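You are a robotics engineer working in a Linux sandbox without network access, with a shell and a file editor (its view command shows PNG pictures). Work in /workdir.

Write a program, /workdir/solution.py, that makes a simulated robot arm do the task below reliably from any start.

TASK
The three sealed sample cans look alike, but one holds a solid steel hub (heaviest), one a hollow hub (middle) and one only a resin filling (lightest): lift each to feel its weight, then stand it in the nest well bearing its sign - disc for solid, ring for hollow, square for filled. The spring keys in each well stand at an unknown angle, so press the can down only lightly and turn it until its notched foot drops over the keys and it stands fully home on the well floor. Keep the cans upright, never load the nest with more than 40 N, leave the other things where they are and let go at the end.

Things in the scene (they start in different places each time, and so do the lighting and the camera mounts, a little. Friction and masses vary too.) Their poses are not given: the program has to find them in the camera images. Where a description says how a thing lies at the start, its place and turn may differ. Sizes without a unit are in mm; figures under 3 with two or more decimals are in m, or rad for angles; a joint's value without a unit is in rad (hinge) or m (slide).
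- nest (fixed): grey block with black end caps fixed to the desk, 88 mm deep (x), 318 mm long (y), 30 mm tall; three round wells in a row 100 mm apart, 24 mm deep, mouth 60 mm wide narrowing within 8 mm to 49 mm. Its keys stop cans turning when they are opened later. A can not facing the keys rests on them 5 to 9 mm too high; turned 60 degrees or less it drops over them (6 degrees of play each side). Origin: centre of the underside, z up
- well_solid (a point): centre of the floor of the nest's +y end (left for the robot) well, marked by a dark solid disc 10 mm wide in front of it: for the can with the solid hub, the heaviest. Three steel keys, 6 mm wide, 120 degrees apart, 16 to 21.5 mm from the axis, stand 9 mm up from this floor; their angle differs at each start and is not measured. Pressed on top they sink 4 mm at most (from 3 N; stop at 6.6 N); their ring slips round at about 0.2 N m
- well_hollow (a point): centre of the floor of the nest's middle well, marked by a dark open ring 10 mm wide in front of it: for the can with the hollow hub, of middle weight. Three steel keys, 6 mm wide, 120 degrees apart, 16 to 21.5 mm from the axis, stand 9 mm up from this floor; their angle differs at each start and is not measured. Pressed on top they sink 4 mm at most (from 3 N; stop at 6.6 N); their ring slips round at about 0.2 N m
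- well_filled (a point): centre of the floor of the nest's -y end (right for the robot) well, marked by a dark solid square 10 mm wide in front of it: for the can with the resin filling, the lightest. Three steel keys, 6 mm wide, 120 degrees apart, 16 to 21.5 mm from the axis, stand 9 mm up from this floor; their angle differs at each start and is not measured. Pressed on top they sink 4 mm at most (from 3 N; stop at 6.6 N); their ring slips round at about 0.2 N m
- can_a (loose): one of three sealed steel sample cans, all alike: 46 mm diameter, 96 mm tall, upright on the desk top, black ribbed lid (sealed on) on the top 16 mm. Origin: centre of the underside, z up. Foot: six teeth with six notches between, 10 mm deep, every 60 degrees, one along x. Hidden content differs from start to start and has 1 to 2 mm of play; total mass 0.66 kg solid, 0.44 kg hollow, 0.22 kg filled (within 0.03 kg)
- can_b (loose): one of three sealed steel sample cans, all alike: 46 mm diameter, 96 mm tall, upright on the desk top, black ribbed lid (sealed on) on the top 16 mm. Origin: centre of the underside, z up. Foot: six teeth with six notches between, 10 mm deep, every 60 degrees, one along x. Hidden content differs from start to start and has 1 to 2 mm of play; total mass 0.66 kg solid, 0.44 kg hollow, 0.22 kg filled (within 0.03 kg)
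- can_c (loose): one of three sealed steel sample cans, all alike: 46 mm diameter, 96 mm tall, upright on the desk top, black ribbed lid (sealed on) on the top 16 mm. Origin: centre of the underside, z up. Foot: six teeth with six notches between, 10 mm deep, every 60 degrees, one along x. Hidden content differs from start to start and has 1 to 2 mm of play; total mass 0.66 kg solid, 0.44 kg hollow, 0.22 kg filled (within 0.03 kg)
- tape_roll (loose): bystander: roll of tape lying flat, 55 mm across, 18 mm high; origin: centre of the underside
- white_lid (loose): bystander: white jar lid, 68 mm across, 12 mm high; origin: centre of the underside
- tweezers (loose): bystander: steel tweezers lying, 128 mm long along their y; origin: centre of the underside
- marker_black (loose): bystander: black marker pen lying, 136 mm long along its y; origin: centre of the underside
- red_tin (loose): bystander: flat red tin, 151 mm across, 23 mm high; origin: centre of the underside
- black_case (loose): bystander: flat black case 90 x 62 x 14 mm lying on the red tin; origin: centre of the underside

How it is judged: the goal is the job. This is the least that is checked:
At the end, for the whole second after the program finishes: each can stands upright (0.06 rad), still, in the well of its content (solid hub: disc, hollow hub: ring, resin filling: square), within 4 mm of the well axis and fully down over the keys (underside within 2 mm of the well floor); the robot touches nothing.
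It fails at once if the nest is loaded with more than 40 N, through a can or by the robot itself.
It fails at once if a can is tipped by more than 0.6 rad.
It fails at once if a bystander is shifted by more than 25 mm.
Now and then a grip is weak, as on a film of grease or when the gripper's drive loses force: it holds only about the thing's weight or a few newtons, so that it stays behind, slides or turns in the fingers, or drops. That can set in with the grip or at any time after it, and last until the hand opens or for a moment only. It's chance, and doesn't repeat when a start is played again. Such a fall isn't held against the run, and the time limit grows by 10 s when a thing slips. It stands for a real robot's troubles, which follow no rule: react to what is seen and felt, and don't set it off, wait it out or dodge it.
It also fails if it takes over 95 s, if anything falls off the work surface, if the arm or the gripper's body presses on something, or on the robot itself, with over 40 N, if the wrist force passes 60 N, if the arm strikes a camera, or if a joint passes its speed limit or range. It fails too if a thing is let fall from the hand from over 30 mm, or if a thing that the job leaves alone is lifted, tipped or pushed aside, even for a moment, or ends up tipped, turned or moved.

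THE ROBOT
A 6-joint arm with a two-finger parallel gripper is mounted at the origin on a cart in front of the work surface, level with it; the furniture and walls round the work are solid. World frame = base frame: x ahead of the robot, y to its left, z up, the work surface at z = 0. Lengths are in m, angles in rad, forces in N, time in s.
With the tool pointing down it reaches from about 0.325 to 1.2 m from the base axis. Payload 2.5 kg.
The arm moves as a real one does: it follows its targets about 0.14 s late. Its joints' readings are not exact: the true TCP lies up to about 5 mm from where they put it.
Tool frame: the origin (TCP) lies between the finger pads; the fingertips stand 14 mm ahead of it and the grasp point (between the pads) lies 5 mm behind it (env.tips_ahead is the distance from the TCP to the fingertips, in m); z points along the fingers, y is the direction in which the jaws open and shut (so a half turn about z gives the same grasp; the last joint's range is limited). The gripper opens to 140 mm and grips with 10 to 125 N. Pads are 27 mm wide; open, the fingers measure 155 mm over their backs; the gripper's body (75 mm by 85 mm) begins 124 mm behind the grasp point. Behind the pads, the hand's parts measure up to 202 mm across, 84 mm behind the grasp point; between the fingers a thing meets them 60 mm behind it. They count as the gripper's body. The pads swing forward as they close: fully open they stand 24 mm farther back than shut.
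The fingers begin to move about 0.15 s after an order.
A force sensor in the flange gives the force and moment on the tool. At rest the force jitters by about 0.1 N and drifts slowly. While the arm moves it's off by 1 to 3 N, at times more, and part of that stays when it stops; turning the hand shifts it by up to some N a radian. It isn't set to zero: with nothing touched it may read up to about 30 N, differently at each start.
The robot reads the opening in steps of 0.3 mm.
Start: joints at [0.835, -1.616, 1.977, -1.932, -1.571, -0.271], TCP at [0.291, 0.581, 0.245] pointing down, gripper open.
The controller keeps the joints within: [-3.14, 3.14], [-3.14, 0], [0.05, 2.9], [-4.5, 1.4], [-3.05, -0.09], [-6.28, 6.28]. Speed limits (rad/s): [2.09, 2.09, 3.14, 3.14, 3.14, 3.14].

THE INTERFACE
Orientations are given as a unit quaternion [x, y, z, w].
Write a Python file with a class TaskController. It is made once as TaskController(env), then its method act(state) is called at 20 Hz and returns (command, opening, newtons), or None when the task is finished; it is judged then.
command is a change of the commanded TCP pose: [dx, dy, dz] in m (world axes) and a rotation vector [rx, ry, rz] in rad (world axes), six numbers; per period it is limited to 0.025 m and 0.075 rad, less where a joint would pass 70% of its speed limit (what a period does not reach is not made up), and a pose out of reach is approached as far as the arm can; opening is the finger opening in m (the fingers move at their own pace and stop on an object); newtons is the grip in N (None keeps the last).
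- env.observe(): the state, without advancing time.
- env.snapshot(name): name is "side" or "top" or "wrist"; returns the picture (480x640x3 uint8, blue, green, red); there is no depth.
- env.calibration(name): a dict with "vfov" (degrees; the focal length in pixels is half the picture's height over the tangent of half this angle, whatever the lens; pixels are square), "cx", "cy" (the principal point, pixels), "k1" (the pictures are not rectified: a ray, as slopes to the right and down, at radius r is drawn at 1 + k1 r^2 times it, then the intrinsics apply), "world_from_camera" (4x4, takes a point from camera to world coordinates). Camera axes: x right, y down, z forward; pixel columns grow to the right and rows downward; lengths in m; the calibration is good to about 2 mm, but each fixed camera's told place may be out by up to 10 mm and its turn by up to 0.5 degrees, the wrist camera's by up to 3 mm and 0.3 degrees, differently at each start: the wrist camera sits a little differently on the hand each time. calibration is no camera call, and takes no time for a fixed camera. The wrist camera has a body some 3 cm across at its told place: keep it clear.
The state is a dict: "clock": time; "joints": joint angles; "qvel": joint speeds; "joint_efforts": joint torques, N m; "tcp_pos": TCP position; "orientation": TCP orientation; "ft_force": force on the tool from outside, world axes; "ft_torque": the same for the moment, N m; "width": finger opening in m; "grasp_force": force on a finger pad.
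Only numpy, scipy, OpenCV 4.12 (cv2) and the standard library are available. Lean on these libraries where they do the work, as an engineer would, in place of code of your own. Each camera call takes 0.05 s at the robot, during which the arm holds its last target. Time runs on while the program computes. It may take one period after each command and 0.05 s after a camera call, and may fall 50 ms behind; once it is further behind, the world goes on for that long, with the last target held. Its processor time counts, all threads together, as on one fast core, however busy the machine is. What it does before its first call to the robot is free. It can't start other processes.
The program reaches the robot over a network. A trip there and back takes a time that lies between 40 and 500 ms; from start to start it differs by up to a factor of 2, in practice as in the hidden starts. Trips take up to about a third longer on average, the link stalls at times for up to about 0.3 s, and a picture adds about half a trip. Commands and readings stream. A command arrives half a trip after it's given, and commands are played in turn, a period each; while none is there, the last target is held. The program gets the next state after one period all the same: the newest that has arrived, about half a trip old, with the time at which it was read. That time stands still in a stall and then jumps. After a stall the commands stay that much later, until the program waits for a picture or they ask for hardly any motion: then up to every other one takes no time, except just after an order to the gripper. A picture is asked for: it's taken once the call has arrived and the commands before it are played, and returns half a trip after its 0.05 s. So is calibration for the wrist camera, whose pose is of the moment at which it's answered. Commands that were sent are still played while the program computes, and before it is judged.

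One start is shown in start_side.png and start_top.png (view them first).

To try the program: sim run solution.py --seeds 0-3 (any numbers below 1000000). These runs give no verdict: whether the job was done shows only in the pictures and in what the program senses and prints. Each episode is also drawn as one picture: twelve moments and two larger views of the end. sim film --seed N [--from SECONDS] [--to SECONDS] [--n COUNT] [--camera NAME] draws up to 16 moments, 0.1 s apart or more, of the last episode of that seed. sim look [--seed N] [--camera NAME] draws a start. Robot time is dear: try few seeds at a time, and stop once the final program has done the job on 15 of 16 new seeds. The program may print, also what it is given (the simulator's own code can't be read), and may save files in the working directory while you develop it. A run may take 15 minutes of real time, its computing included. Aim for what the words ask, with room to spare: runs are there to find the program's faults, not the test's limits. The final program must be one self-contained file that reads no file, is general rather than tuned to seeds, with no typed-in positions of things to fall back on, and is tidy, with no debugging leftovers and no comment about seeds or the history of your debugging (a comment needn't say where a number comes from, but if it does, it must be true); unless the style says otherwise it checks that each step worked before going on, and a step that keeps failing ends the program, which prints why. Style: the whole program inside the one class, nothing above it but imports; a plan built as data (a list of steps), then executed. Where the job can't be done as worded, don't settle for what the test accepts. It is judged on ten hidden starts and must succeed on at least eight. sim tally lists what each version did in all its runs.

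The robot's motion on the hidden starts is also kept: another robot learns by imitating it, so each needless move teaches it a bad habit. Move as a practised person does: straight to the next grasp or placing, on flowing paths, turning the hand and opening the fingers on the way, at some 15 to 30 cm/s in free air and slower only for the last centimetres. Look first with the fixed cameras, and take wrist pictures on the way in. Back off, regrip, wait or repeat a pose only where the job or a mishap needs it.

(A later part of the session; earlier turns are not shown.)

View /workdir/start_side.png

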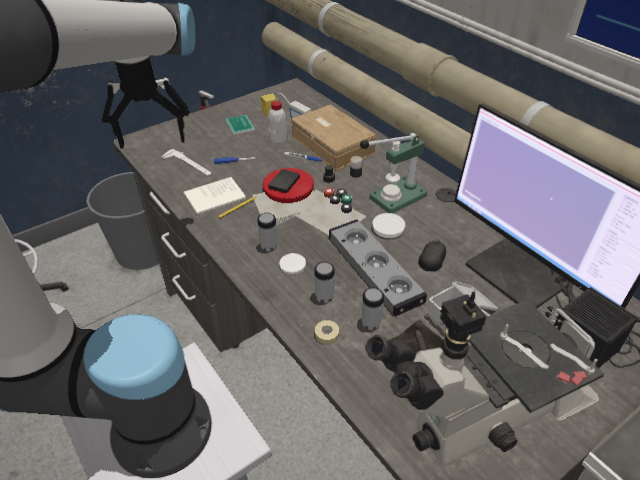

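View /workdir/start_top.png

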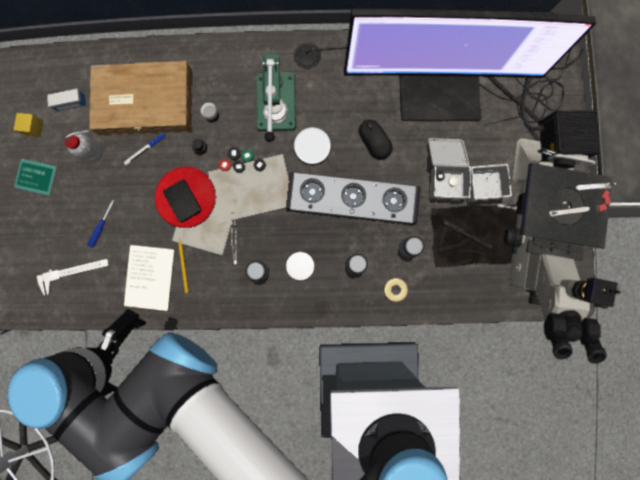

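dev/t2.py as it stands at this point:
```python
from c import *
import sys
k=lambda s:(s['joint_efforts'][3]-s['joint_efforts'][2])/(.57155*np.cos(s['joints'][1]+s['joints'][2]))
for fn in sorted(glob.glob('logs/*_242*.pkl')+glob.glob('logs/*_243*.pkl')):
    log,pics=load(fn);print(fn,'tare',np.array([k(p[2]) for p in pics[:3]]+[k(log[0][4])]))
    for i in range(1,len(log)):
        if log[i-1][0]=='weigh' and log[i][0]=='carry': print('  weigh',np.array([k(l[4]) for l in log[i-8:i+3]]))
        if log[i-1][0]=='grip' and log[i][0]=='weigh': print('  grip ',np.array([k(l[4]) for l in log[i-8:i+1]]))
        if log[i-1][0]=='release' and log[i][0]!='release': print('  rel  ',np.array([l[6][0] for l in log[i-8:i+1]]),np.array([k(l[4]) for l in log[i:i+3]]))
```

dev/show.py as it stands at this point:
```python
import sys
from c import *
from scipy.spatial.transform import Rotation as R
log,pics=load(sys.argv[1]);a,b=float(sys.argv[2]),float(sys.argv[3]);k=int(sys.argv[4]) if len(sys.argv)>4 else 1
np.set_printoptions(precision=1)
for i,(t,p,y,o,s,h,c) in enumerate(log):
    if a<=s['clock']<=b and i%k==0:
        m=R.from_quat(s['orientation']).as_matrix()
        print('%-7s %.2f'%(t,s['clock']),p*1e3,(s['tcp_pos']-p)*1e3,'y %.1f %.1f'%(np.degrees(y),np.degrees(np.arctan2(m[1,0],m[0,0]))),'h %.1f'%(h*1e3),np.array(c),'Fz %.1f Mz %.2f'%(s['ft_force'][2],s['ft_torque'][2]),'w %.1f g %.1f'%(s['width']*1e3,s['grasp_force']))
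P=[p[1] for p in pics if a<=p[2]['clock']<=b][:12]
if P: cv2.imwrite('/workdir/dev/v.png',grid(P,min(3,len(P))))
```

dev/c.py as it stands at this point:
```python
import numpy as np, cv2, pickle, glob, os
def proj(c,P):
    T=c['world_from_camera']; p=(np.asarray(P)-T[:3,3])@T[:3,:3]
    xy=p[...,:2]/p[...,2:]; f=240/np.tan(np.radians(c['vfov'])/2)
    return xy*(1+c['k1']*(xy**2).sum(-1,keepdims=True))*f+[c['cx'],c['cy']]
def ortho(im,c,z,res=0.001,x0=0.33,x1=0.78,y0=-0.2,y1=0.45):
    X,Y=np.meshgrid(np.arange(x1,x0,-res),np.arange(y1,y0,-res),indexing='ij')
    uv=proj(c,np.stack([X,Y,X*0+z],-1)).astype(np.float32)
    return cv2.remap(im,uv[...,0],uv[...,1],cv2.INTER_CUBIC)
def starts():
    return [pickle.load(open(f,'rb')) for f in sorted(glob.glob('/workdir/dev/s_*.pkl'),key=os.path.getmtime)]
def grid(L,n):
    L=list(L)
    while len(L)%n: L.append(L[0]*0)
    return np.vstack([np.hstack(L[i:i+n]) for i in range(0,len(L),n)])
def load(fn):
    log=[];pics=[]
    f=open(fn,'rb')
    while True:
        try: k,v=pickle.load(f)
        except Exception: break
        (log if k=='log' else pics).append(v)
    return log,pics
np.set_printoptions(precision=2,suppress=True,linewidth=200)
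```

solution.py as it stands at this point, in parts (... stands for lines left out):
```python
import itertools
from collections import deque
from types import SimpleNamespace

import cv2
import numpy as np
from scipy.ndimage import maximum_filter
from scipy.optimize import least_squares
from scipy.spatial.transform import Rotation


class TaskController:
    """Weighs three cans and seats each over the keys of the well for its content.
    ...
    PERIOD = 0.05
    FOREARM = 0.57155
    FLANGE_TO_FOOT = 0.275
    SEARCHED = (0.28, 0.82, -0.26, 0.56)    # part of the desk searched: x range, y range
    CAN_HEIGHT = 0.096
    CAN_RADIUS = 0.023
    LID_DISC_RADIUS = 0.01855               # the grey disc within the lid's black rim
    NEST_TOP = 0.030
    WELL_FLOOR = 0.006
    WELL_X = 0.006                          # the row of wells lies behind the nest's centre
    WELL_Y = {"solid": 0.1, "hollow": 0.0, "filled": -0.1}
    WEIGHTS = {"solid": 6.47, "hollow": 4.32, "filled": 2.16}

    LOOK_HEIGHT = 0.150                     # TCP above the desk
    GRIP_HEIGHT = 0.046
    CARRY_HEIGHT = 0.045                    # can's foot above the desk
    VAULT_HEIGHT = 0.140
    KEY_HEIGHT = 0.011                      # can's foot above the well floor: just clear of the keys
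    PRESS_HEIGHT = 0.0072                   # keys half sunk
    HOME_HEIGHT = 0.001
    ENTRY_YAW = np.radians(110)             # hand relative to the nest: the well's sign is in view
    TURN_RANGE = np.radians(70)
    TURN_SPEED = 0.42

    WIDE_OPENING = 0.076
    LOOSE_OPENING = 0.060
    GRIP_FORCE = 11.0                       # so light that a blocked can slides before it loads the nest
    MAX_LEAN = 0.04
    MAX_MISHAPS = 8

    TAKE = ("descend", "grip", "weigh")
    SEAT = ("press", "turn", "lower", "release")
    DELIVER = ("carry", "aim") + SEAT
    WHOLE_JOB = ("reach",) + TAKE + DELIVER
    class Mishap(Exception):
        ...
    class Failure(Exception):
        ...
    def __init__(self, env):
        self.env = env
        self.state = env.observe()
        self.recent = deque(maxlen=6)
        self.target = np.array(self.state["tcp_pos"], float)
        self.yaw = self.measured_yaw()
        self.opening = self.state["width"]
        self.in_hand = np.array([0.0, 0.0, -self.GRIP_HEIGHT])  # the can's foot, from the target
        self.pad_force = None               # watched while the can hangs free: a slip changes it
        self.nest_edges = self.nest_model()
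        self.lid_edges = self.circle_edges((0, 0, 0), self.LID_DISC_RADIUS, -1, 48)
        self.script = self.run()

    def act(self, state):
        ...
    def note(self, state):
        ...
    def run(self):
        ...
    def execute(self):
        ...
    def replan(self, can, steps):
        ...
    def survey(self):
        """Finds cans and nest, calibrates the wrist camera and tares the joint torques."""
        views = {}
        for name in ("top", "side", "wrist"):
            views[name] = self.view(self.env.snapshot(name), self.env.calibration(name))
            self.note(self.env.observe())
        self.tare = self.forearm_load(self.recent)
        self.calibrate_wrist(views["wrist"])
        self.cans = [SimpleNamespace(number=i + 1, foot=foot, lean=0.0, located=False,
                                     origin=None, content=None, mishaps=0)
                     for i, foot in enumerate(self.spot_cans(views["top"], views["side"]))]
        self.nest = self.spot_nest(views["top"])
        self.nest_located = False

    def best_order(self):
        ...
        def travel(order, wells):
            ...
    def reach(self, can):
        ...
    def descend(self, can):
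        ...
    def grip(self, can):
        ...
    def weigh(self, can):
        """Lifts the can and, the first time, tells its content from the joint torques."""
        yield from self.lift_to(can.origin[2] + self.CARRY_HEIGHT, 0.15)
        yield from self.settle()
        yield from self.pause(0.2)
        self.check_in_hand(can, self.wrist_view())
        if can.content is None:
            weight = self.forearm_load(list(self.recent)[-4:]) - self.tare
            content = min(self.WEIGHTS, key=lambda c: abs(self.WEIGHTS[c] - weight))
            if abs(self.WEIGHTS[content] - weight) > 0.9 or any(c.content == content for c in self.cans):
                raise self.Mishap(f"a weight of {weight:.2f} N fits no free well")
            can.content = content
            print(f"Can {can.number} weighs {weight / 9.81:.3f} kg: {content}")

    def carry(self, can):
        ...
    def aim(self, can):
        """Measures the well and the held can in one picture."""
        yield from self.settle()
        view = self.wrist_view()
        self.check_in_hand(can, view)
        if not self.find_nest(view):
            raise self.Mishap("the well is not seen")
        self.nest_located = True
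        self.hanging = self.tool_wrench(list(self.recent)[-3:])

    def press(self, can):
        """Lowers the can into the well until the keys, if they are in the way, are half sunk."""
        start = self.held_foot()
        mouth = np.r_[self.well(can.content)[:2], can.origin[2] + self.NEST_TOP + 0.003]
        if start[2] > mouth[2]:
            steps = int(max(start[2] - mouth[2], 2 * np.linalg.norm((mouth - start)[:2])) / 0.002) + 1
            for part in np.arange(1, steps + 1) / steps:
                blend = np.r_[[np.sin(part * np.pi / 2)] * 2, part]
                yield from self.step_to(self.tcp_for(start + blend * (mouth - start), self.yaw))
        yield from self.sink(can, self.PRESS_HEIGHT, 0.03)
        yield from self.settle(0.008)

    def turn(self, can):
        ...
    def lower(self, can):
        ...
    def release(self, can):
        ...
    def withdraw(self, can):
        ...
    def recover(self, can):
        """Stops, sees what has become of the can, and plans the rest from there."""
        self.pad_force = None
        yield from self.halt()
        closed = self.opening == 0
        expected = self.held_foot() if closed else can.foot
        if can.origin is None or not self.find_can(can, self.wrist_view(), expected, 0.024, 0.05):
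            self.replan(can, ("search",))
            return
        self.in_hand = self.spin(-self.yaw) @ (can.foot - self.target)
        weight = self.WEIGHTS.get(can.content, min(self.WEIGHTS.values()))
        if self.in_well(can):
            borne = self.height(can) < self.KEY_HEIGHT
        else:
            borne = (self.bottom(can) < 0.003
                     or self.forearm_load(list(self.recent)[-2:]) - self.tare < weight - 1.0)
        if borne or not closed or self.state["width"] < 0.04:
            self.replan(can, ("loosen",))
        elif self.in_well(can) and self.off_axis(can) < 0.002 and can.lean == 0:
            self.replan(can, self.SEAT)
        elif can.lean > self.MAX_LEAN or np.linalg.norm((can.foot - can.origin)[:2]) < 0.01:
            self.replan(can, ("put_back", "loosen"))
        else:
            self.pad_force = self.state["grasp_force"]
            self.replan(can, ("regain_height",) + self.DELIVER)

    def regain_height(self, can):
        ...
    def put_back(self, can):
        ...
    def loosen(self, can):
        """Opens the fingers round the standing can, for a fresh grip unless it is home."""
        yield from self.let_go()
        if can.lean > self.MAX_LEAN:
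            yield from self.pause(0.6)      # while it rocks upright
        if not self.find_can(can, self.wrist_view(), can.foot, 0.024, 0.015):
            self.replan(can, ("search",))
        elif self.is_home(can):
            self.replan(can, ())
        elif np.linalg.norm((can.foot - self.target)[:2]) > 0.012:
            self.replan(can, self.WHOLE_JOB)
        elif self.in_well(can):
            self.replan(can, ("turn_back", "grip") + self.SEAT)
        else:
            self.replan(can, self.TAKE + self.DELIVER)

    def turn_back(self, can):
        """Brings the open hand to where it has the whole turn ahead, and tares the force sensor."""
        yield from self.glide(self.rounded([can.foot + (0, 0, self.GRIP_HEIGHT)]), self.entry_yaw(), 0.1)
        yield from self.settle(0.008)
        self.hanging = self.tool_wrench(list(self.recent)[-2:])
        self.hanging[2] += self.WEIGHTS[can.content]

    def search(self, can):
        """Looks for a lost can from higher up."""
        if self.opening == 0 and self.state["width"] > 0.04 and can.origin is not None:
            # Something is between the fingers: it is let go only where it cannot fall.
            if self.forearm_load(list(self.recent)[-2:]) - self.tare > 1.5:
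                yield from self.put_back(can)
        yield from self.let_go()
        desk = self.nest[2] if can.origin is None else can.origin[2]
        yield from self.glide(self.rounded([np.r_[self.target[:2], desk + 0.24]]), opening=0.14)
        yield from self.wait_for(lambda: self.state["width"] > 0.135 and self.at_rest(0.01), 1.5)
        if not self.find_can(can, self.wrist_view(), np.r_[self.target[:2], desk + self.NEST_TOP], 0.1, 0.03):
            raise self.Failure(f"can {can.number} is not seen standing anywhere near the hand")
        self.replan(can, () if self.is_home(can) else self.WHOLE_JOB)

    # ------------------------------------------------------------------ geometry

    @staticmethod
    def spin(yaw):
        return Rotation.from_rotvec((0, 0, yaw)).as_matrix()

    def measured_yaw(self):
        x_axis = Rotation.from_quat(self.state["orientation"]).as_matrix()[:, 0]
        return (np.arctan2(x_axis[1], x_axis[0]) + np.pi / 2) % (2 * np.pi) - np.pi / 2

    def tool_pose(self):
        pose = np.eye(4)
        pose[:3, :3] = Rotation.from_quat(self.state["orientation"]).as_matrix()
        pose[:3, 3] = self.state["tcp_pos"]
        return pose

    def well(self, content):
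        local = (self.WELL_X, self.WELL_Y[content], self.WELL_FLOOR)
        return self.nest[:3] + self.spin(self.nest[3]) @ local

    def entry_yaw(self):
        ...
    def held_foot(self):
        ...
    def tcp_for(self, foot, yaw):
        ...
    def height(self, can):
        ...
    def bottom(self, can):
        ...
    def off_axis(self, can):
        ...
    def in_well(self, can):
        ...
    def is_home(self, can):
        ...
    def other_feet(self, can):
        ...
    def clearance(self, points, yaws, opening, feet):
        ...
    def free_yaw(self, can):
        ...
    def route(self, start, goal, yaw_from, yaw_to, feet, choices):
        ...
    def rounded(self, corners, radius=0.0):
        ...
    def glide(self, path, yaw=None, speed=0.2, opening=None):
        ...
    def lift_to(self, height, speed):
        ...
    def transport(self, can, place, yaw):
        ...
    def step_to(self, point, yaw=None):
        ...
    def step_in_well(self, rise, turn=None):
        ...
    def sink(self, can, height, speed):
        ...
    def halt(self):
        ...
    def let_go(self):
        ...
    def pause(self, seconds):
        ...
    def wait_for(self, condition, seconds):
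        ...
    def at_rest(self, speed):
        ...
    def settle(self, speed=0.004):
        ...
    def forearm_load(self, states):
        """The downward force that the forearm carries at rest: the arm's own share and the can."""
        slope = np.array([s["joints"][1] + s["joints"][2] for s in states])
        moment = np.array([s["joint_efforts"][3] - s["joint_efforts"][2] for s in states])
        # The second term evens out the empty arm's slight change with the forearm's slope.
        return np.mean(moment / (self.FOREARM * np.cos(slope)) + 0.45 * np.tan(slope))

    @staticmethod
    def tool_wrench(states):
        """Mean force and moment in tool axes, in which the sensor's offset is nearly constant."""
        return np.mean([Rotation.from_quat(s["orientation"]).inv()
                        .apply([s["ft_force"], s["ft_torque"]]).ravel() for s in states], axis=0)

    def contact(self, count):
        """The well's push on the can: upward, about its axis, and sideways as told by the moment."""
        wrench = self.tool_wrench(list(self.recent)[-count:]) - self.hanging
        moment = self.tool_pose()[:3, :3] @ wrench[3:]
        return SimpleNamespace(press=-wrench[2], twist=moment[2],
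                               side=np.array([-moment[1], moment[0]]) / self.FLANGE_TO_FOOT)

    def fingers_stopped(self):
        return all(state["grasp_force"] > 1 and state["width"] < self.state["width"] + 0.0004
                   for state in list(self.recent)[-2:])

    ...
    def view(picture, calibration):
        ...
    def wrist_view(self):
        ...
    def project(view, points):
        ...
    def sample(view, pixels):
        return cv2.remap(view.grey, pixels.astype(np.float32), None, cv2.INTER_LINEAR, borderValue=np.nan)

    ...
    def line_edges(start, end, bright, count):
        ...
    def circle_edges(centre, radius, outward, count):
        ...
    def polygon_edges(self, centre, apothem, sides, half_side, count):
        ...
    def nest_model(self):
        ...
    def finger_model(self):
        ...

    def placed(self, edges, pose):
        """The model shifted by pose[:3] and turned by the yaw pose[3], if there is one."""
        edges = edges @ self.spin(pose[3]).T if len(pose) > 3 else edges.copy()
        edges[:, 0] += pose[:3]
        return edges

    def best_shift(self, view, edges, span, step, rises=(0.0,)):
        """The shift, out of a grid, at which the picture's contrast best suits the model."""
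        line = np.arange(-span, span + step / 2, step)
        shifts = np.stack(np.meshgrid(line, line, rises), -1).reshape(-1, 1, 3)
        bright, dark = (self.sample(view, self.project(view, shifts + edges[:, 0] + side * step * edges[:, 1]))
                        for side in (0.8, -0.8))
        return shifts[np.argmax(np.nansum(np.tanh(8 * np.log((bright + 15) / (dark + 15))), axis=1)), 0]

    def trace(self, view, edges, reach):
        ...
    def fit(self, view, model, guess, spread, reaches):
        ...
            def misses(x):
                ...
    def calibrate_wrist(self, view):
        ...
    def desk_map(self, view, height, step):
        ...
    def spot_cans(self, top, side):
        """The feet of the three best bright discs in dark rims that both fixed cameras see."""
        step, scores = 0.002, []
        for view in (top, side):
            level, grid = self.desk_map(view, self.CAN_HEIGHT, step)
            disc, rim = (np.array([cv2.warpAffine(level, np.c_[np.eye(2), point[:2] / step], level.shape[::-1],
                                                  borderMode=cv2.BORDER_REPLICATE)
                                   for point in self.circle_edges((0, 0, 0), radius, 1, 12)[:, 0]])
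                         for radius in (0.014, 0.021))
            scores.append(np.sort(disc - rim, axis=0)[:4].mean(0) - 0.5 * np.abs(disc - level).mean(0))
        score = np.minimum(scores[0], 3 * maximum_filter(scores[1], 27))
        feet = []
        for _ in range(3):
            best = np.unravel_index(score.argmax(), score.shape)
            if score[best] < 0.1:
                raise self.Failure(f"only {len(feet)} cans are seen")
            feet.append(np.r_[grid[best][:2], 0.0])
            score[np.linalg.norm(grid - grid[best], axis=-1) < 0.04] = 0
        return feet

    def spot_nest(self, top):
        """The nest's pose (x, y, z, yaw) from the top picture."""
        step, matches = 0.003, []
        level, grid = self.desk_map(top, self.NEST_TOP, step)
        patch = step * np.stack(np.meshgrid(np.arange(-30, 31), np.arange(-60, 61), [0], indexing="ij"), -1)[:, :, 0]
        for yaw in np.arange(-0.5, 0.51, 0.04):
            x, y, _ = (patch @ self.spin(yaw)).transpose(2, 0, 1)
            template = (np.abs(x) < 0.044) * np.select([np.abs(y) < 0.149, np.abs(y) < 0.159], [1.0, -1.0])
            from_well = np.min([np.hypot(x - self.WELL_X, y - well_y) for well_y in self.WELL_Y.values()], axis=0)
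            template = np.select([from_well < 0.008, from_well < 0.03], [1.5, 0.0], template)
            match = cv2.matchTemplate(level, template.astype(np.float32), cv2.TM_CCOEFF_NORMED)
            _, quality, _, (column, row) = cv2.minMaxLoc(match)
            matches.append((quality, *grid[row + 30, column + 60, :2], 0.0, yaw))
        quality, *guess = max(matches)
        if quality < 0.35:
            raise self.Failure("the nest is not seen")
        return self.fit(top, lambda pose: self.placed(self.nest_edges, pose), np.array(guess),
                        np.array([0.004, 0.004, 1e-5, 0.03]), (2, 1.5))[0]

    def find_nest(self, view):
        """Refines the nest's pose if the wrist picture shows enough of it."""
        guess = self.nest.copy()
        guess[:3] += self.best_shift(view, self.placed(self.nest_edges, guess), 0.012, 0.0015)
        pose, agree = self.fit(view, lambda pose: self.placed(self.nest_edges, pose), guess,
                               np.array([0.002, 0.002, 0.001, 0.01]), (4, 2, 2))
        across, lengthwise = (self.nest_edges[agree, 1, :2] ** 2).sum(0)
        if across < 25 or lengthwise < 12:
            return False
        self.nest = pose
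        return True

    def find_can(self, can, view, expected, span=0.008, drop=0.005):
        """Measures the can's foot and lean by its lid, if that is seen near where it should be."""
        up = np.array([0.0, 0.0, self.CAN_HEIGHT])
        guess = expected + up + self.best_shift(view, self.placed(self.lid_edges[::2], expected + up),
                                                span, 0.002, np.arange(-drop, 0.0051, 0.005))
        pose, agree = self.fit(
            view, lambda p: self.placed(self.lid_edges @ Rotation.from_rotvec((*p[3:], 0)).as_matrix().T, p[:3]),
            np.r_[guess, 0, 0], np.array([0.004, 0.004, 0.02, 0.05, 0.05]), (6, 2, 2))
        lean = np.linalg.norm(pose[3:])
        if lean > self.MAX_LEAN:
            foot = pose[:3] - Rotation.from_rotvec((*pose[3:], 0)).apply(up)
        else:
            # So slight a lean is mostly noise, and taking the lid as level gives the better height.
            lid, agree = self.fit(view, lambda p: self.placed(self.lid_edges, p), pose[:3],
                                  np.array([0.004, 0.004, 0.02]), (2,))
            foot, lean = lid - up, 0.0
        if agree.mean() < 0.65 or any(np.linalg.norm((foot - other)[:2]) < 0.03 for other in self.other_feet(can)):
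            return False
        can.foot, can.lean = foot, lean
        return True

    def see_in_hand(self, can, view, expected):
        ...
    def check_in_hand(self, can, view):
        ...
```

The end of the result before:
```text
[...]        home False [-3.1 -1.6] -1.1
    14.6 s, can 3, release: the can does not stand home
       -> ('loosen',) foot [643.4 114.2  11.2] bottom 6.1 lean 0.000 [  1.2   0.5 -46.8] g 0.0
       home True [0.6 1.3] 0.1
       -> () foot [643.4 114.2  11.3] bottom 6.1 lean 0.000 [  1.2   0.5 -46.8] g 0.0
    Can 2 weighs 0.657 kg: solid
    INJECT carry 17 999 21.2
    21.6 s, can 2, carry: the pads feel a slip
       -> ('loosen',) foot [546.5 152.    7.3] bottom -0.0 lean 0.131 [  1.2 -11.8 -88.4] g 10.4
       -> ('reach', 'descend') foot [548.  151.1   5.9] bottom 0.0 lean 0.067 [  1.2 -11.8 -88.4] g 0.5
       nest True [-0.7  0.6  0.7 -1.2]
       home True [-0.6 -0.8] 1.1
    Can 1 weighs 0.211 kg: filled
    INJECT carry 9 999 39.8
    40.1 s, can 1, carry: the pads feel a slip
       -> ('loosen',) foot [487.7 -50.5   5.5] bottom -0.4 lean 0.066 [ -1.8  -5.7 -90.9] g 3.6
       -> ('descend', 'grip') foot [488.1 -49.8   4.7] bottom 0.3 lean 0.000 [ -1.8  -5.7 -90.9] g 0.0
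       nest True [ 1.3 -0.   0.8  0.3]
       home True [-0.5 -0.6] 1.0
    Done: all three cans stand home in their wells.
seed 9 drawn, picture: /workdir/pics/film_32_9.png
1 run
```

```bash
cd /workdir/dev; sed -i 's/^for fn in .*/for fn in sys.argv[1:]:/' t2.py; python3 t2.py logs/225_24471.pkl; python3 show.py logs/2767_24557.pkl 9.2 15.2 | awk 'NR%2==0'; python3 show.py logs/2767_24557.pkl 9 24 >/dev/null
```

View /workdir/dev/v.png

```text
logs/225_24471.pkl tare [75.59 75.22 75.44 75.6 ]
  grip  [85.11 83.58 80.43 78.09 76.55 75.85 75.22 75.49 74.01]
  weigh [70.3  72.37 74.9  76.13 76.99 76.88 77.03 77.09 77.27 77.27 77.41]
  rel   [-0.29 -0.03 -0.17  0.02 -0.09 -0.38 -0.29  1.45  0.  ] [74.82 75.   75.4 ]
  grip  [84.39 82.09 79.31 77.58 76.33 75.61 75.4  76.09 74.76]
  weigh [74.01 76.2  78.85 79.99 80.85 81.   81.   81.   81.32 81.6  81.59]
  rel   [0.42 0.58 0.77 0.93 4.56 7.34 8.83 6.7  0.  ] [74.71 75.25 75.16]
  grip  [74.8  75.92 76.06 76.03 75.55 75.42 75.43 74.76 74.1 ]
  weigh [74.21 76.1  78.11 78.67 78.91 79.24 79.24 79.44 79.64 79.47 79.39]
  rel   [-0.52 -0.67 -0.51 -0.34 -0.61  2.67  6.33  4.32  3.94] [75.2  75.13 75.38]
turn_back 9.26 [642.6 113.   64.4] [ 0.   0.3 12. ] y 116.8 116.8 h 0.0 [0 0 0] Fz -4.3 Mz -0.07 w 59.9 g 0.0
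turn_back 9.38 [642.6 113.   64.4] [-0.1  0.1  4. ] y 116.8 116.8 h 0.0 [0 0 0] Fz -5.3 Mz -0.06 w 59.9 g 0.0
turn_back 9.47 [642.6 113.   64.4] [-0.2  0.1  1. ] y 116.8 116.8 h 0.0 [0 0 0] Fz -4.2 Mz -0.06 w 59.9 g 0.0
grip    9.57 [642.6 113.   64.4] [-0.1  0.1  0.2] y 116.8 116.8 h -26.2 [ 4.4 -0.   0. ] Fz -3.8 Mz -0.05 w 59.9 g 0.0
grip    9.68 [642.6 113.   64.4] [0. 0. 0.] y 116.8 116.8 h -26.2 [4.6 0.  0. ] Fz -3.7 Mz -0.05 w 59.9 g 0.0
grip    9.77 [642.6 113.   64.4] [0.  0.1 0. ] y 116.8 116.8 h -26.2 [4.6 0.  0. ] Fz -3.7 Mz -0.06 w 59.9 g 0.0
grip    9.88 [642.6 113.   64.4] [0. 0. 0.] y 116.8 116.8 h -26.2 [ 4.3  0.  -0. ] Fz -4.0 Mz -0.06 w 57.6 g 0.0
grip    9.97 [642.6 113.   64.4] [ 0.  0. -0.] y 116.8 116.8 h -26.2 [ 4.6 -0.  -0.1] Fz -3.7 Mz -0.06 w 45.6 g 13.1
turn    10.25 [642.6 113.   64.2] [0.  0.  0.2] y 116.4 116.8 h 7.2 [ 4.4 -0.2 -0.1] Fz -3.8 Mz -0.06 w 45.6 g 13.1
turn    10.35 [642.6 113.   64.2] [0.  0.  0.2] y 114.3 116.8 h 7.2 [ 4.5 -0.3 -0.2] Fz -3.8 Mz -0.06 w 45.6 g 13.1
turn    10.45 [642.7 113.   64.2] [0.  0.  0.1] y 111.9 116.6 h 7.2 [ 4.4 -0.   0. ] Fz -3.8 Mz -0.02 w 45.6 g 13.1
turn    10.55 [642.7 113.   64.2] [0. 0. 0.] y 109.5 115.5 h 7.2 [4.5 0.  0. ] Fz -3.8 Mz -0.02 w 45.6 g 13.1
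turn    10.65 [642.7 113.   64.2] [ 0.  -0.   0.1] y 107.1 113.6 h 7.2 [3.8 0.  0. ] Fz -4.5 Mz -0.02 w 45.6 g 13.1
turn    10.75 [642.7 113.   64.2] [0. 0. 0.] y 104.7 111.3 h 7.2 [ 4.5  0.  -0. ] Fz -3.7 Mz -0.03 w 45.6 g 13.1
turn    10.85 [642.7 113.   64.2] [-0.  0. -0.] y 102.3 108.9 h 7.2 [5.1 0.  0. ] Fz -3.2 Mz -0.01 w 45.6 g 13.1
turn    10.95 [642.7 113.   64.2] [0.  0.1 0. ] y 99.9 106.5 h 7.2 [ 4.7 -0.   0.1] Fz -3.6 Mz -0.01 w 45.6 g 13.1
turn    11.05 [642.7 113.   64.2] [0. 0. 0.] y 97.5 104.1 h 7.2 [4.  0.6 0.3] Fz -4.3 Mz -0.00 w 45.6 g 13.3
turn    11.15 [642.8 113.   64.2] [0.1 0.1 0.1] y 95.1 101.7 h 7.2 [4.3 0.3 0.1] Fz -4.0 Mz -0.00 w 45.6 g 13.4
turn    11.24 [642.8 113.   64.2] [0. 0. 0.] y 92.7 99.5 h 7.2 [4.4 0.1 0.1] Fz -3.9 Mz -0.01 w 45.6 g 13.4
turn    11.35 [642.8 113.   64.2] [0.  0.1 0. ] y 90.3 96.9 h 7.2 [ 3.9 -0.   0.1] Fz -4.3 Mz -0.02 w 45.6 g 13.4
turn    11.45 [642.8 113.   64.2] [0.  0.1 0. ] y 87.8 94.5 h 7.2 [ 4.5 -0.   0. ] Fz -3.8 Mz -0.00 w 45.6 g 13.4
turn    11.55 [642.8 113.   64.2] [0. 0. 0.] y 85.4 92.1 h 7.2 [ 4.3 -0.1  0. ] Fz -4.0 Mz 0.02 w 45.6 g 13.4
turn    11.65 [642.8 113.   64.2] [-0.   0.1  0. ] y 83.0 89.7 h 7.2 [ 4.  -0.2  0.1] Fz -4.3 Mz 0.01 w 45.6 g 13.4
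turn    11.75 [642.8 113.   64.2] [-0.   0.1 -0. ] y 80.6 87.3 h 7.2 [ 3.7 -0.3  0. ] Fz -4.5 Mz 0.02 w 45.6 g 13.4
turn    11.85 [642.8 113.   64.2] [-0.  0.  0.] y 78.2 84.9 h 7.2 [ 4.3 -0.4 -0. ] Fz -4.0 Mz 0.02 w 45.6 g 13.4
turn    11.95 [642.9 113.   64.2] [-0.1  0.1 -0. ] y 75.8 82.5 h 7.2 [ 4.  -0.7 -0.1] Fz -4.3 Mz 0.02 w 45.6 g 13.5
turn    12.05 [642.9 113.   64.2] [-0.1  0.  -0. ] y 73.4 80.2 h 7.2 [ 4.  -0.9 -0.2] Fz -4.3 Mz 0.03 w 45.6 g 13.7
turn    12.12 [642.9 113.   64.2] [-0.1  0.  -0.1] y 71.0 78.6 h 7.2 [ 3.7 -1.1 -0.1] Fz -4.6 Mz 0.02 w 45.6 g 14.1
turn    12.25 [642.9 113.   64.2] [-0.1  0.1 -0.1] y 68.6 75.5 h 7.2 [ 3.6 -1.2 -0. ] Fz -4.7 Mz 0.02 w 45.6 g 14.3
turn    12.35 [642.9 113.   64.2] [-0.2  0.1 -0.1] y 66.2 74.0 h 7.2 [ 4.4 -1.2  0. ] Fz -3.9 Mz 0.03 w 45.6 g 14.0
turn    12.45 [642.9 113.   64.2] [-0.2  0.1 -0.1] y 63.8 72.3 h 7.2 [ 4.2 -1.2  0.1] Fz -4.1 Mz 0.02 w 45.6 g 13.5
turn    12.56 [642.9 113.   64.2] [-0.1  0.  -0.1] y 61.4 70.0 h 7.2 [ 3.8 -0.9  0.1] Fz -4.5 Mz 0.04 w 45.6 g 13.1
turn    12.65 [642.9 113.   64.2] [-0.1  0.  -0.1] y 59.0 67.8 h 7.2 [ 4.  -0.7 -0.1] Fz -4.3 Mz 0.04 w 45.6 g 13.0
turn    12.76 [643.  113.   64.2] [-0.1  0.1 -0. ] y 56.6 65.2 h 7.2 [ 3.5 -0.7 -0.1] Fz -4.8 Mz 0.04 w 45.6 g 13.0
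turn    12.86 [643.  113.   64.2] [-0.1  0.1 -0.1] y 54.2 62.8 h 7.2 [ 3.8 -0.7  0. ] Fz -4.4 Mz 0.05 w 45.6 g 12.9
turn    12.96 [643.  112.9  64.2] [-0.1  0.1 -0. ] y 51.7 60.4 h 7.2 [ 5.  -0.6  0. ] Fz -3.3 Mz 0.06 w 45.6 g 12.9
turn    13.05 [643.  112.9  64.2] [-0.1  0.  -0. ] y 49.3 58.2 h 7.2 [ 4.8 -0.4  0.1] Fz -3.5 Mz 0.07 w 45.6 g 13.0
turn    13.15 [643.  112.9  64.2] [-0.  0.  0.] y 46.9 55.8 h 7.2 [ 4.2  0.1 -0.5] Fz -4.1 Mz 0.07 w 45.6 g 13.0
turn    13.25 [643.  112.9  64.2] [0.1 0.  0.1] y 46.8 53.4 h 7.2 [ 4.1 -0.1 -0.1] Fz -4.1 Mz 0.10 w 45.6 g 13.2
turn    13.36 [643.  112.9  64.2] [0. 0. 0.] y 46.8 50.8 h 7.2 [ 4.1  0.3 -0.2] Fz -4.2 Mz 0.09 w 45.6 g 13.1
turn    13.45 [643.  112.9  64.2] [-0.  0. -0.] y 46.8 48.7 h 7.2 [ 0.4  1.7 -0.1] Fz -7.9 Mz 0.06 w 45.6 g 12.9
lower   13.55 [643.  112.9  63. ] [-0.   0.1  1.1] y 47.5 47.4 h 6.0 [ 0.7  2.  -0.3] Fz -7.6 Mz 0.07 w 45.6 g 12.8
lower   13.65 [643.  112.9  61.8] [-0.1  0.   2.2] y 48.2 47.0 h 4.8 [ 0.7  1.9 -0.3] Fz -7.6 Mz 0.06 w 45.6 g 12.8
lower   13.75 [643.  112.9  60.6] [-0.   0.1  2.9] y 48.5 47.2 h 3.6 [1.7 1.7 0.5] Fz -6.6 Mz 0.05 w 45.6 g 12.9
lower   13.85 [643.  112.9  59.5] [0.1 0.1 3.2] y 49.2 47.7 h 2.4 [2.1 2.1 0.6] Fz -6.2 Mz 0.06 w 45.6 g 12.9
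lower   13.96 [643.  112.9  58.7] [-0.   0.   2.6] y 49.6 48.3 h 1.7 [0.4 2.4 0.2] Fz -7.9 Mz 0.04 w 45.6 g 12.8
lower   14.05 [643.  112.9  58.2] [-0.   0.   2.1] y 49.6 48.8 h 1.2 [0.7 2.5 0.1] Fz -7.6 Mz 0.05 w 45.6 g 12.8
release 14.15 [643.  112.9  58. ] [0.1 0.1 1.4] y 49.6 49.3 h 1.0 [8.5 0.  2.3] Fz 0.3 Mz -0.02 w 45.6 g 13.3
release 14.26 [643.  112.9  58. ] [0.5 0.2 1.1] y 49.6 49.5 h 1.0 [16.1 -4.   4.9] Fz 7.8 Mz -0.09 w 45.6 g 14.2
release 14.36 [643.  112.9  58. ] [0.7 0.3 1. ] y 49.6 49.5 h 1.0 [18.3 -4.5  5.8] Fz 10.0 Mz -0.08 w 45.6 g 14.5
recover 14.46 [643.  112.9  58.1] [0.2 0.1 0.3] y 49.6 49.6 h 1.0 [4.  0.1 0.2] Fz -4.4 Mz 0.05 w 58.7 g 0.0
recover 14.73 [643.  113.   58.1] [0. 0. 0.] y 49.6 49.6 h 1.0 [4.3 0.1 0.1] Fz -4.0 Mz 0.05 w 59.9 g 0.0
reach   14.83 [643.  113.   58.3] [-0.  -0.  -0.2] y 49.6 49.6 h 0.0 [0 0 0] Fz -4.2 Mz 0.05 w 59.9 g 0.0
```

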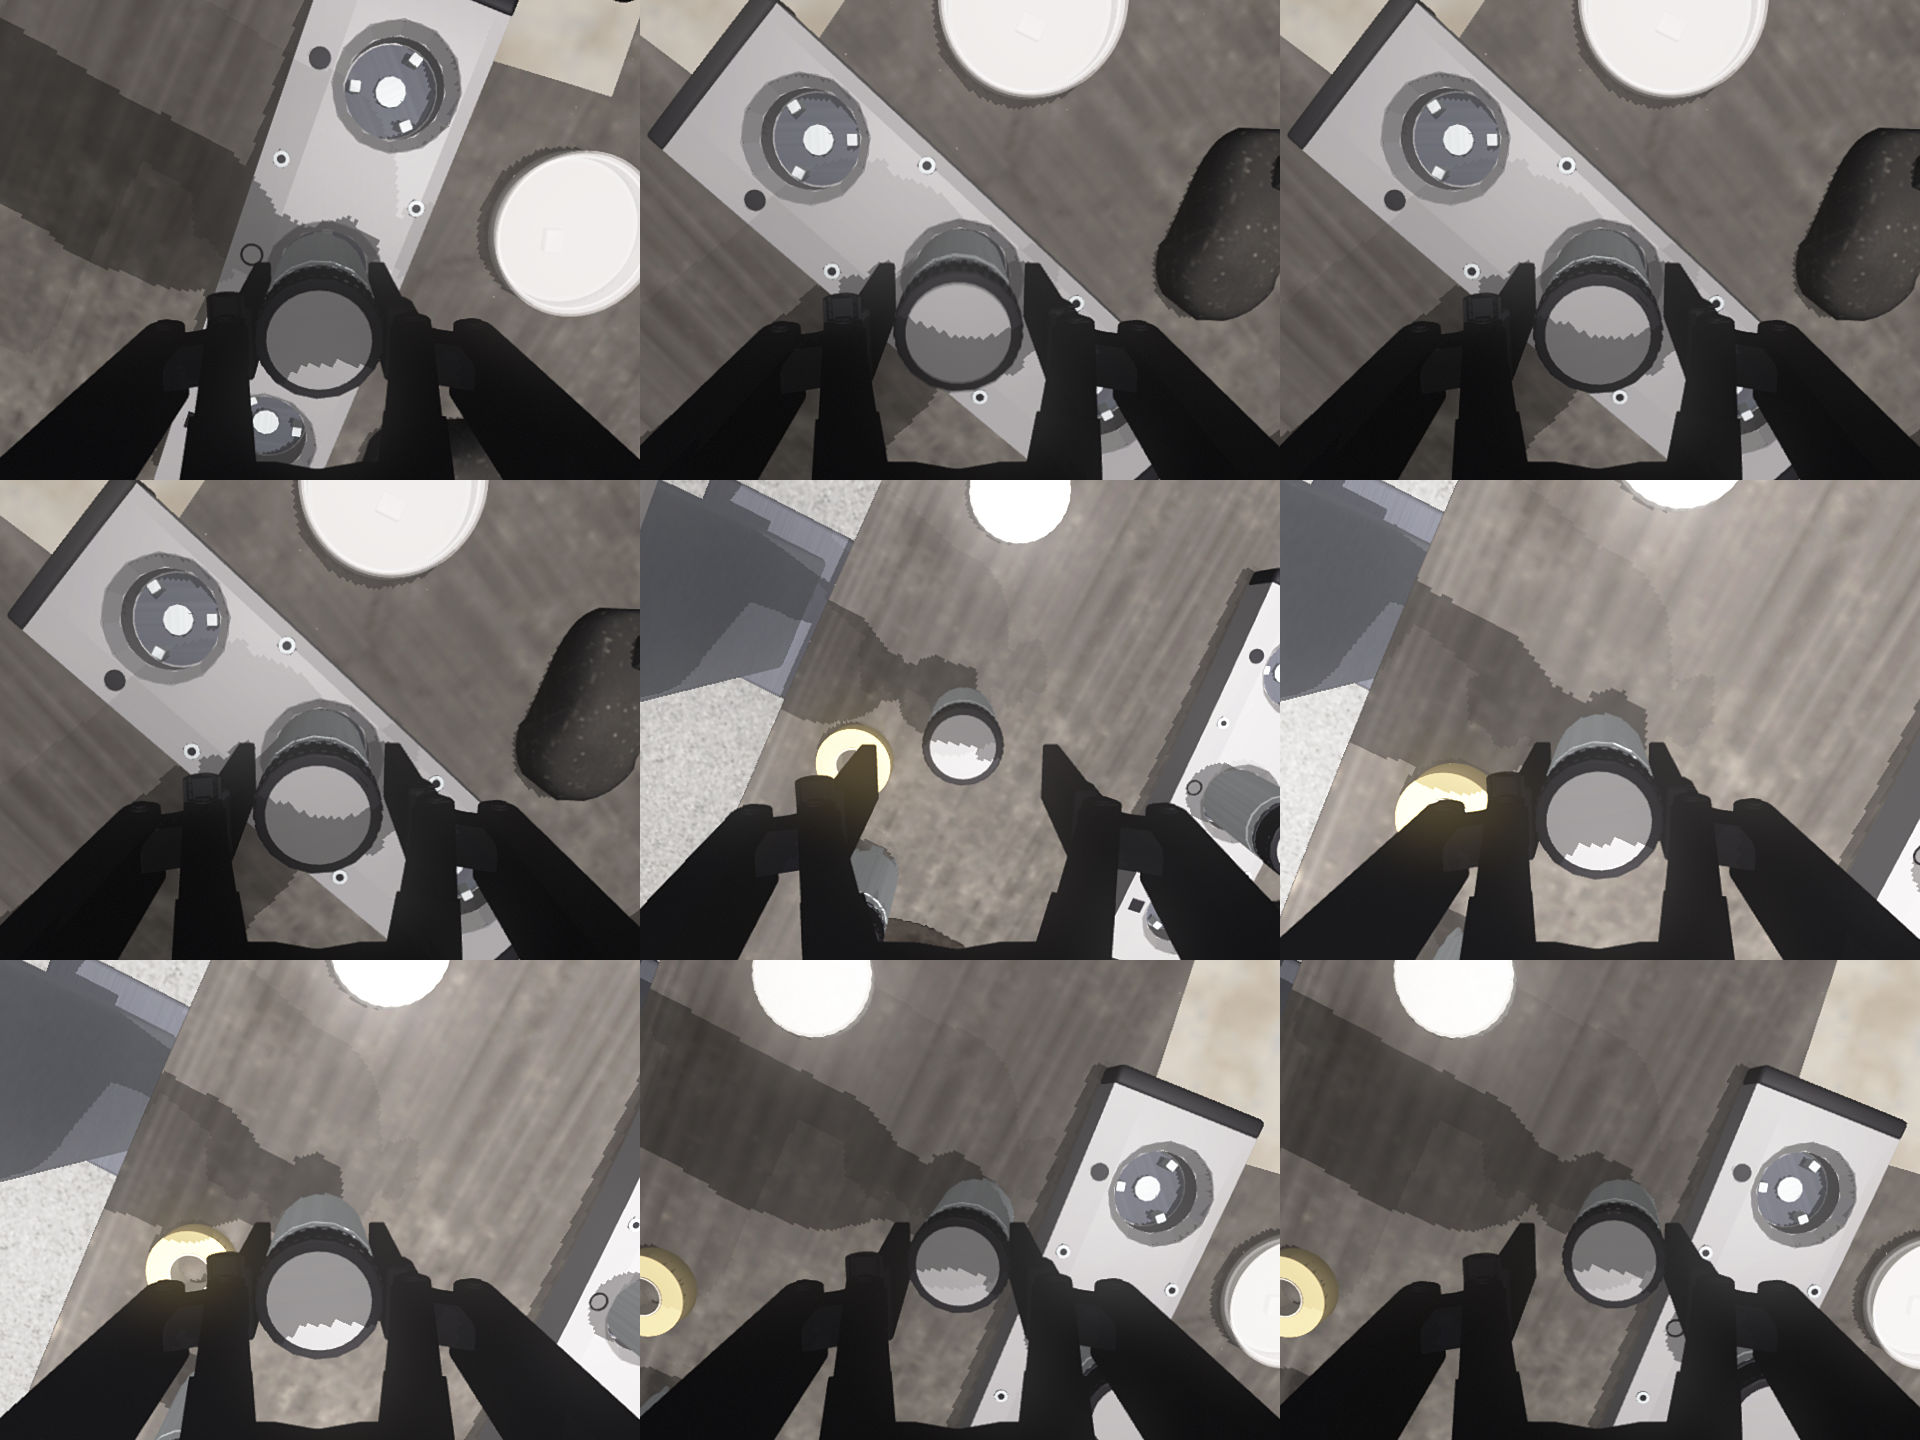

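```bash
cd /workdir/dev; cat > t4.py <<'E'
exec(open('t0.py').read().split('for d in')[0])
from solution import Rotation
np.set_printoptions(precision=1)
c=T(E(starts()[0]))
for fn in sorted(glob.glob('logs/*_24[2-9]*.pkl')):
    log,pics=load(fn);L=[];ref=None
    for n,im,st,cal,mount,cur in pics:
        if n!='wrist' or cur not in('grip','weigh','aim'):continue
        c.state=st;v=c.view(im,cal);v.pose=mount
        p,ag=c.fit(v,lambda p:c.placed(c.lid_edges,p),np.array([0,0,-.048]),np.array([.004,.004,.02]),(6,2,2))
        if cur=='grip':ref=p;L.append('|')
        else:L.append(str((p-ref)*1e3))
    print(' '.join(L))
E
python3 t4.py
```

```text
| [-0.5  0.2 -4. ] | [ 0.  -0.   0.1] [ 0.  -0.   0.1] | [ 1.1 -0.9 -4.2] | [ 0.  0. -0.] [0.  0.  0.1] | [-0. -0.  0.] [-0.  -0.   0.2]
| [-0.   0.   0.1] [ 0.  -0.   0.1] | [-0. -0.  0.] [ 0. -0.  0.] | [ 0. -0. -0.] [ 0.  0. -0.]
| [-0. -0.  0.] [-0.  -0.   0.1] | [0.  0.  0.1] [0.  0.  0.1] | [ 0. -0. -0.] [-0.  0. -0.] |
| [-0.   0.   0.1] [-0.   0.   0.1] | [-0.  -0.   0.1] [-0.  -0.   0.1] | [-0.   0.   0.1] [-0.  0.  0.]
| [ 0. -0.  0.] [ 0. -0. -0.] | [0. 0. 0.] [-0.   0.   0.1] | [ 0. -0. -0.] [ 0.  0. -0.]
| [-0.   0.   0.1] [ 0.  -0.   0.1] | [ 0. -0. -0.] [0. 0. 0.] | [ 0.  0. -0.] [ 0.  0. -0.]
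| [0. 0. 0.] | | [0. 0. 0.] | [-0.  -0.   0.1] [-0.  -0.   0.1] | [ 0. -0.  0.] | [-0.  0.  0.] [-0.   0.   0.1]
| [ 0. -0.  0.] [ 0.  -0.   0.1] | [-0.   0.   0.1] [-0.  -0.   0.1] | [-0.  -0.   0.2] [-0.  -0.   0.2]
```

```bash
cd /workdir; python3 - <<'E'
s=open('solution.py').read()
def rep(a,b):
    global s
    assert s.count(a)==1,(s.count(a),a)
    s=s.replace(a,b)
def between(a,b,new):
    global s
    i=s.index(a);j=s.index(b,i);s=s[:i]+new+s[j:]
rep("GRIP_HEIGHT = 0.046","GRIP_HEIGHT = 0.048")
rep("from scipy.ndimage import maximum_filter","from scipy.ndimage import map_coordinates, maximum_filter")
rep("return cv2.remap(view.grey, pixels.astype(np.float32), None, cv2.INTER_LINEAR, borderValue=np.nan)","return map_coordinates(view.grey, (pixels[..., 1], pixels[..., 0]), order=1, cval=np.nan)")
m='''        self.nest_edges = self.nest_model()
        self.lid_edges = self.circle_edges((0, 0, 0), self.LID_DISC_RADIUS, -1, 48)
'''
rep(m,'');rep("        self.env = env\n",m+"        self.env = env\n")
rep('''        yield from self.pause(0.2)
        self.check_in_hand''','''        stopped = self.state["clock"]
        yield from self.wait_for(lambda: self.recent[-3]["clock"] > stopped + 0.03, 1.0)
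        self.check_in_hand''')
rep('''        self.nest_located = True
        self.hanging''','''        self.hanging''')
rep('''        self.nest = pose
''','''        self.nest, self.nest_located = pose, True
''')
between("        if start[2] > mouth[2]:","        yield from self.sink(can, self.PRESS",'''        mouth[2] = min(mouth[2], start[2])
        steps = int(max((start[2] - mouth[2]) / 0.002, np.linalg.norm((mouth - start)[:2]) / 0.001)) + 1
        for part in np.arange(1, steps + 1) / steps:
            blend = np.r_[[np.sin(part * np.pi / 2)] * 2, part]
            yield from self.step_to(self.tcp_for(start + blend * (mouth - start), self.yaw))
''')
rep('''        expected = self.held_foot() if closed else can.foot
        if can.origin is None or not self.find_can(can, self.wrist_view(), expected, 0.024, 0.05):''','''        if closed:
            can.foot = self.held_foot()
        if can.origin is None or not self.find_can(can, self.wrist_view(), can.foot, 0.024, 0.05):''')
rep('''        if not self.find_can(can, self.wrist_view(), can.foot, 0.024, 0.015):
            self.replan(can, ("search",))
        elif self.is_home(can):''','''        view = self.wrist_view()
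        if self.off_axis(can) < 0.015:
            self.find_nest(view)
        if not self.find_can(can, view, can.foot, 0.024, 0.015):
            self.replan(can, ("search",))
        elif self.is_home(can):''')
between("    def search(self","    # ------------------------------------------------------------------ geometry",'''    def search(self, can):
        """Looks for a lost can from higher up, first setting down whatever hangs in the hand."""
        if can.origin is not None and self.opening == 0 and self.load(2) > 1.5:
            yield from self.put_back(can)
        yield from self.let_go()
        height = self.nest[2] + 0.24
        corners = [np.r_[self.target[:2], height], np.r_[can.foot[:2], height]]
        yield from self.glide(self.rounded(corners, 0.03), opening=self.FULL_OPENING)
        yield from self.wait_for(lambda: self.state["width"] > 0.13 and self.at_rest(0.01), 1.5)
        on_nest = np.r_[can.foot[:2], self.nest[2] + self.NEST_TOP]
        if not self.find_can(can, self.wrist_view(), on_nest, 0.08, self.NEST_TOP):
            raise self.Failure(f"can {can.number} is not seen standing near its last place")
        self.replan(can, () if self.is_home(can) else self.WHOLE_JOB)

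''')
rep("    WIDE_OPENING = 0.076\n","    FULL_OPENING = 0.140\n    WIDE_OPENING = 0.076\n")
rep("self.forearm_load(list(self.recent)[-4:]) - self.tare","self.load(4)")
rep('''            borne = (self.bottom(can) < 0.003
                     or self.forearm_load(list(self.recent)[-2:]) - self.tare < weight - 1.0)''','''            borne = self.bottom(can) < 0.003 or self.load(2) < weight - 1.0''')
rep("self.tare = self.forearm_load(self.recent)","self.tare = self.forearm_load(self.recent)")
rep('''    @staticmethod
    def tool_wrench''','''    def load(self, count):
        """The weight that hangs in the resting hand, from the latest states."""
        return self.forearm_load(self.latest(count)) - self.tare

    def latest(self, count):
        return list(self.recent)[-count:]

    @staticmethod
    def tool_wrench''')
import re
s=s.replace("list(self.recent)[-3:]","self.latest(3)").replace("list(self.recent)[-2:]","self.latest(2)").replace("self.tool_wrench(list(self.recent)[-count:])","self.tool_wrench(self.latest(count))")
between("    def best_shift","    def trace",'''    @staticmethod
    def shifts(span, step, rises=(0.0,)):
        line = np.arange(-span, span + step / 2, step)
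        return np.stack(np.meshgrid(line, line, rises), -1).reshape(-1, 3)

    def best_shift(self, view, edges, shifts):
        """The one of the shifts at which the picture's contrast best suits the model."""
        bright, dark = (self.sample(view, self.project(view, shifts[:, None] + edges[:, 0] + side * edges[:, 1]))
                        for side in (0.0014, -0.0014))
        return shifts[np.argmax(np.nansum(np.tanh(8 * np.log((bright + 15) / (dark + 15))), axis=1))]

''')
rep("guess), 0.012, 0.0015)","guess), self.shifts(0.012, 0.0015))")
between("        guess = expected + up + self.best_shift","        pose, agree = self.fit(\n",'''        shifts = self.shifts(span, 0.002, np.arange(-drop, 0.0051, 0.005))
        for other in self.other_feet(can):
            shifts = shifts[np.linalg.norm((expected + shifts - other)[:, :2], axis=1) > 0.035]
        if len(shifts) == 0:
            return False
        guess = expected + up + self.best_shift(view, self.placed(self.lid_edges[::2], expected + up), shifts)
''')
rep(''' or any(np.linalg.norm((foot - other)[:2]) < 0.03 for other in self.other_feet(can)):''',':')
open('solution.py','w').write(s)
E
cd dev; cat > t5.py <<'E'
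import sys;sys.path.insert(0,'/workdir')
from c import *
src=open('/workdir/solution.py').read().replace("for _ in range(3):\n            best","for _ in range(4):\n            best").replace("if score[best] < 0.1:","print('%.2f/%.2f/%.2f'%(score[best],scores[0][best],maximum_filter(scores[1],27)[best]),end='  ')\n            if 0:").replace("if quality < 0.35","print('nest %.2f'%quality)\n        if 0")
exec(src)
c=TaskController.__new__(TaskController);c.nest_edges=c.nest_model()
V=[(c.view(d['top'],d['topc']),c.view(d['side'],d['sidec'])) for d in starts()] if len(sys.argv)<2 else []
for fn in sys.argv[1:]:
    p=load(fn)[1];V.append((c.view(p[0][1],p[0][3]),c.view(p[1][1],p[1][3])))
for a,b in V: c.spot_cans(a,b);c.spot_nest(a)
E
python3 t5.py
```

```text
0.69/0.69/0.52  0.68/0.68/0.36  0.67/0.67/0.60  0.02/0.02/0.40  nest 0.61
0.70/0.70/0.48  0.70/0.70/0.43  0.61/0.61/0.57  0.03/0.03/0.02  nest 0.78
0.60/0.60/0.55  0.57/0.57/0.55  0.57/0.64/0.19  0.02/0.02/0.04  nest 0.74
0.64/0.64/0.54  0.61/0.61/0.48  0.51/0.61/0.17  0.05/0.05/0.03  nest 0.76
0.74/0.74/0.41  0.70/0.70/0.42  0.67/0.69/0.22  0.03/0.03/0.42  nest 0.81
0.66/0.66/0.34  0.65/0.65/0.51  0.62/0.62/0.47  0.00/0.00/0.01  nest 0.80
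0.60/0.60/0.43  0.59/0.59/0.51  0.50/0.58/0.17  0.01/0.01/0.00  nest 0.80
0.66/0.66/0.46  0.63/0.63/0.39  0.45/0.45/0.15  0.01/0.02/0.00  nest 0.76
0.72/0.72/0.47  0.65/0.65/0.49  0.53/0.66/0.18  0.01/0.01/0.00  nest 0.76
0.74/0.74/0.54  0.73/0.73/0.49  0.65/0.77/0.22  0.03/0.04/0.01  nest 0.73
0.67/0.67/0.38  0.62/0.62/0.31  0.38/0.41/0.13  0.01/0.01/0.03  nest 0.78
0.70/0.70/0.34  0.63/0.63/0.49  0.44/0.57/0.15  0.03/0.03/0.01  nest 0.68
```

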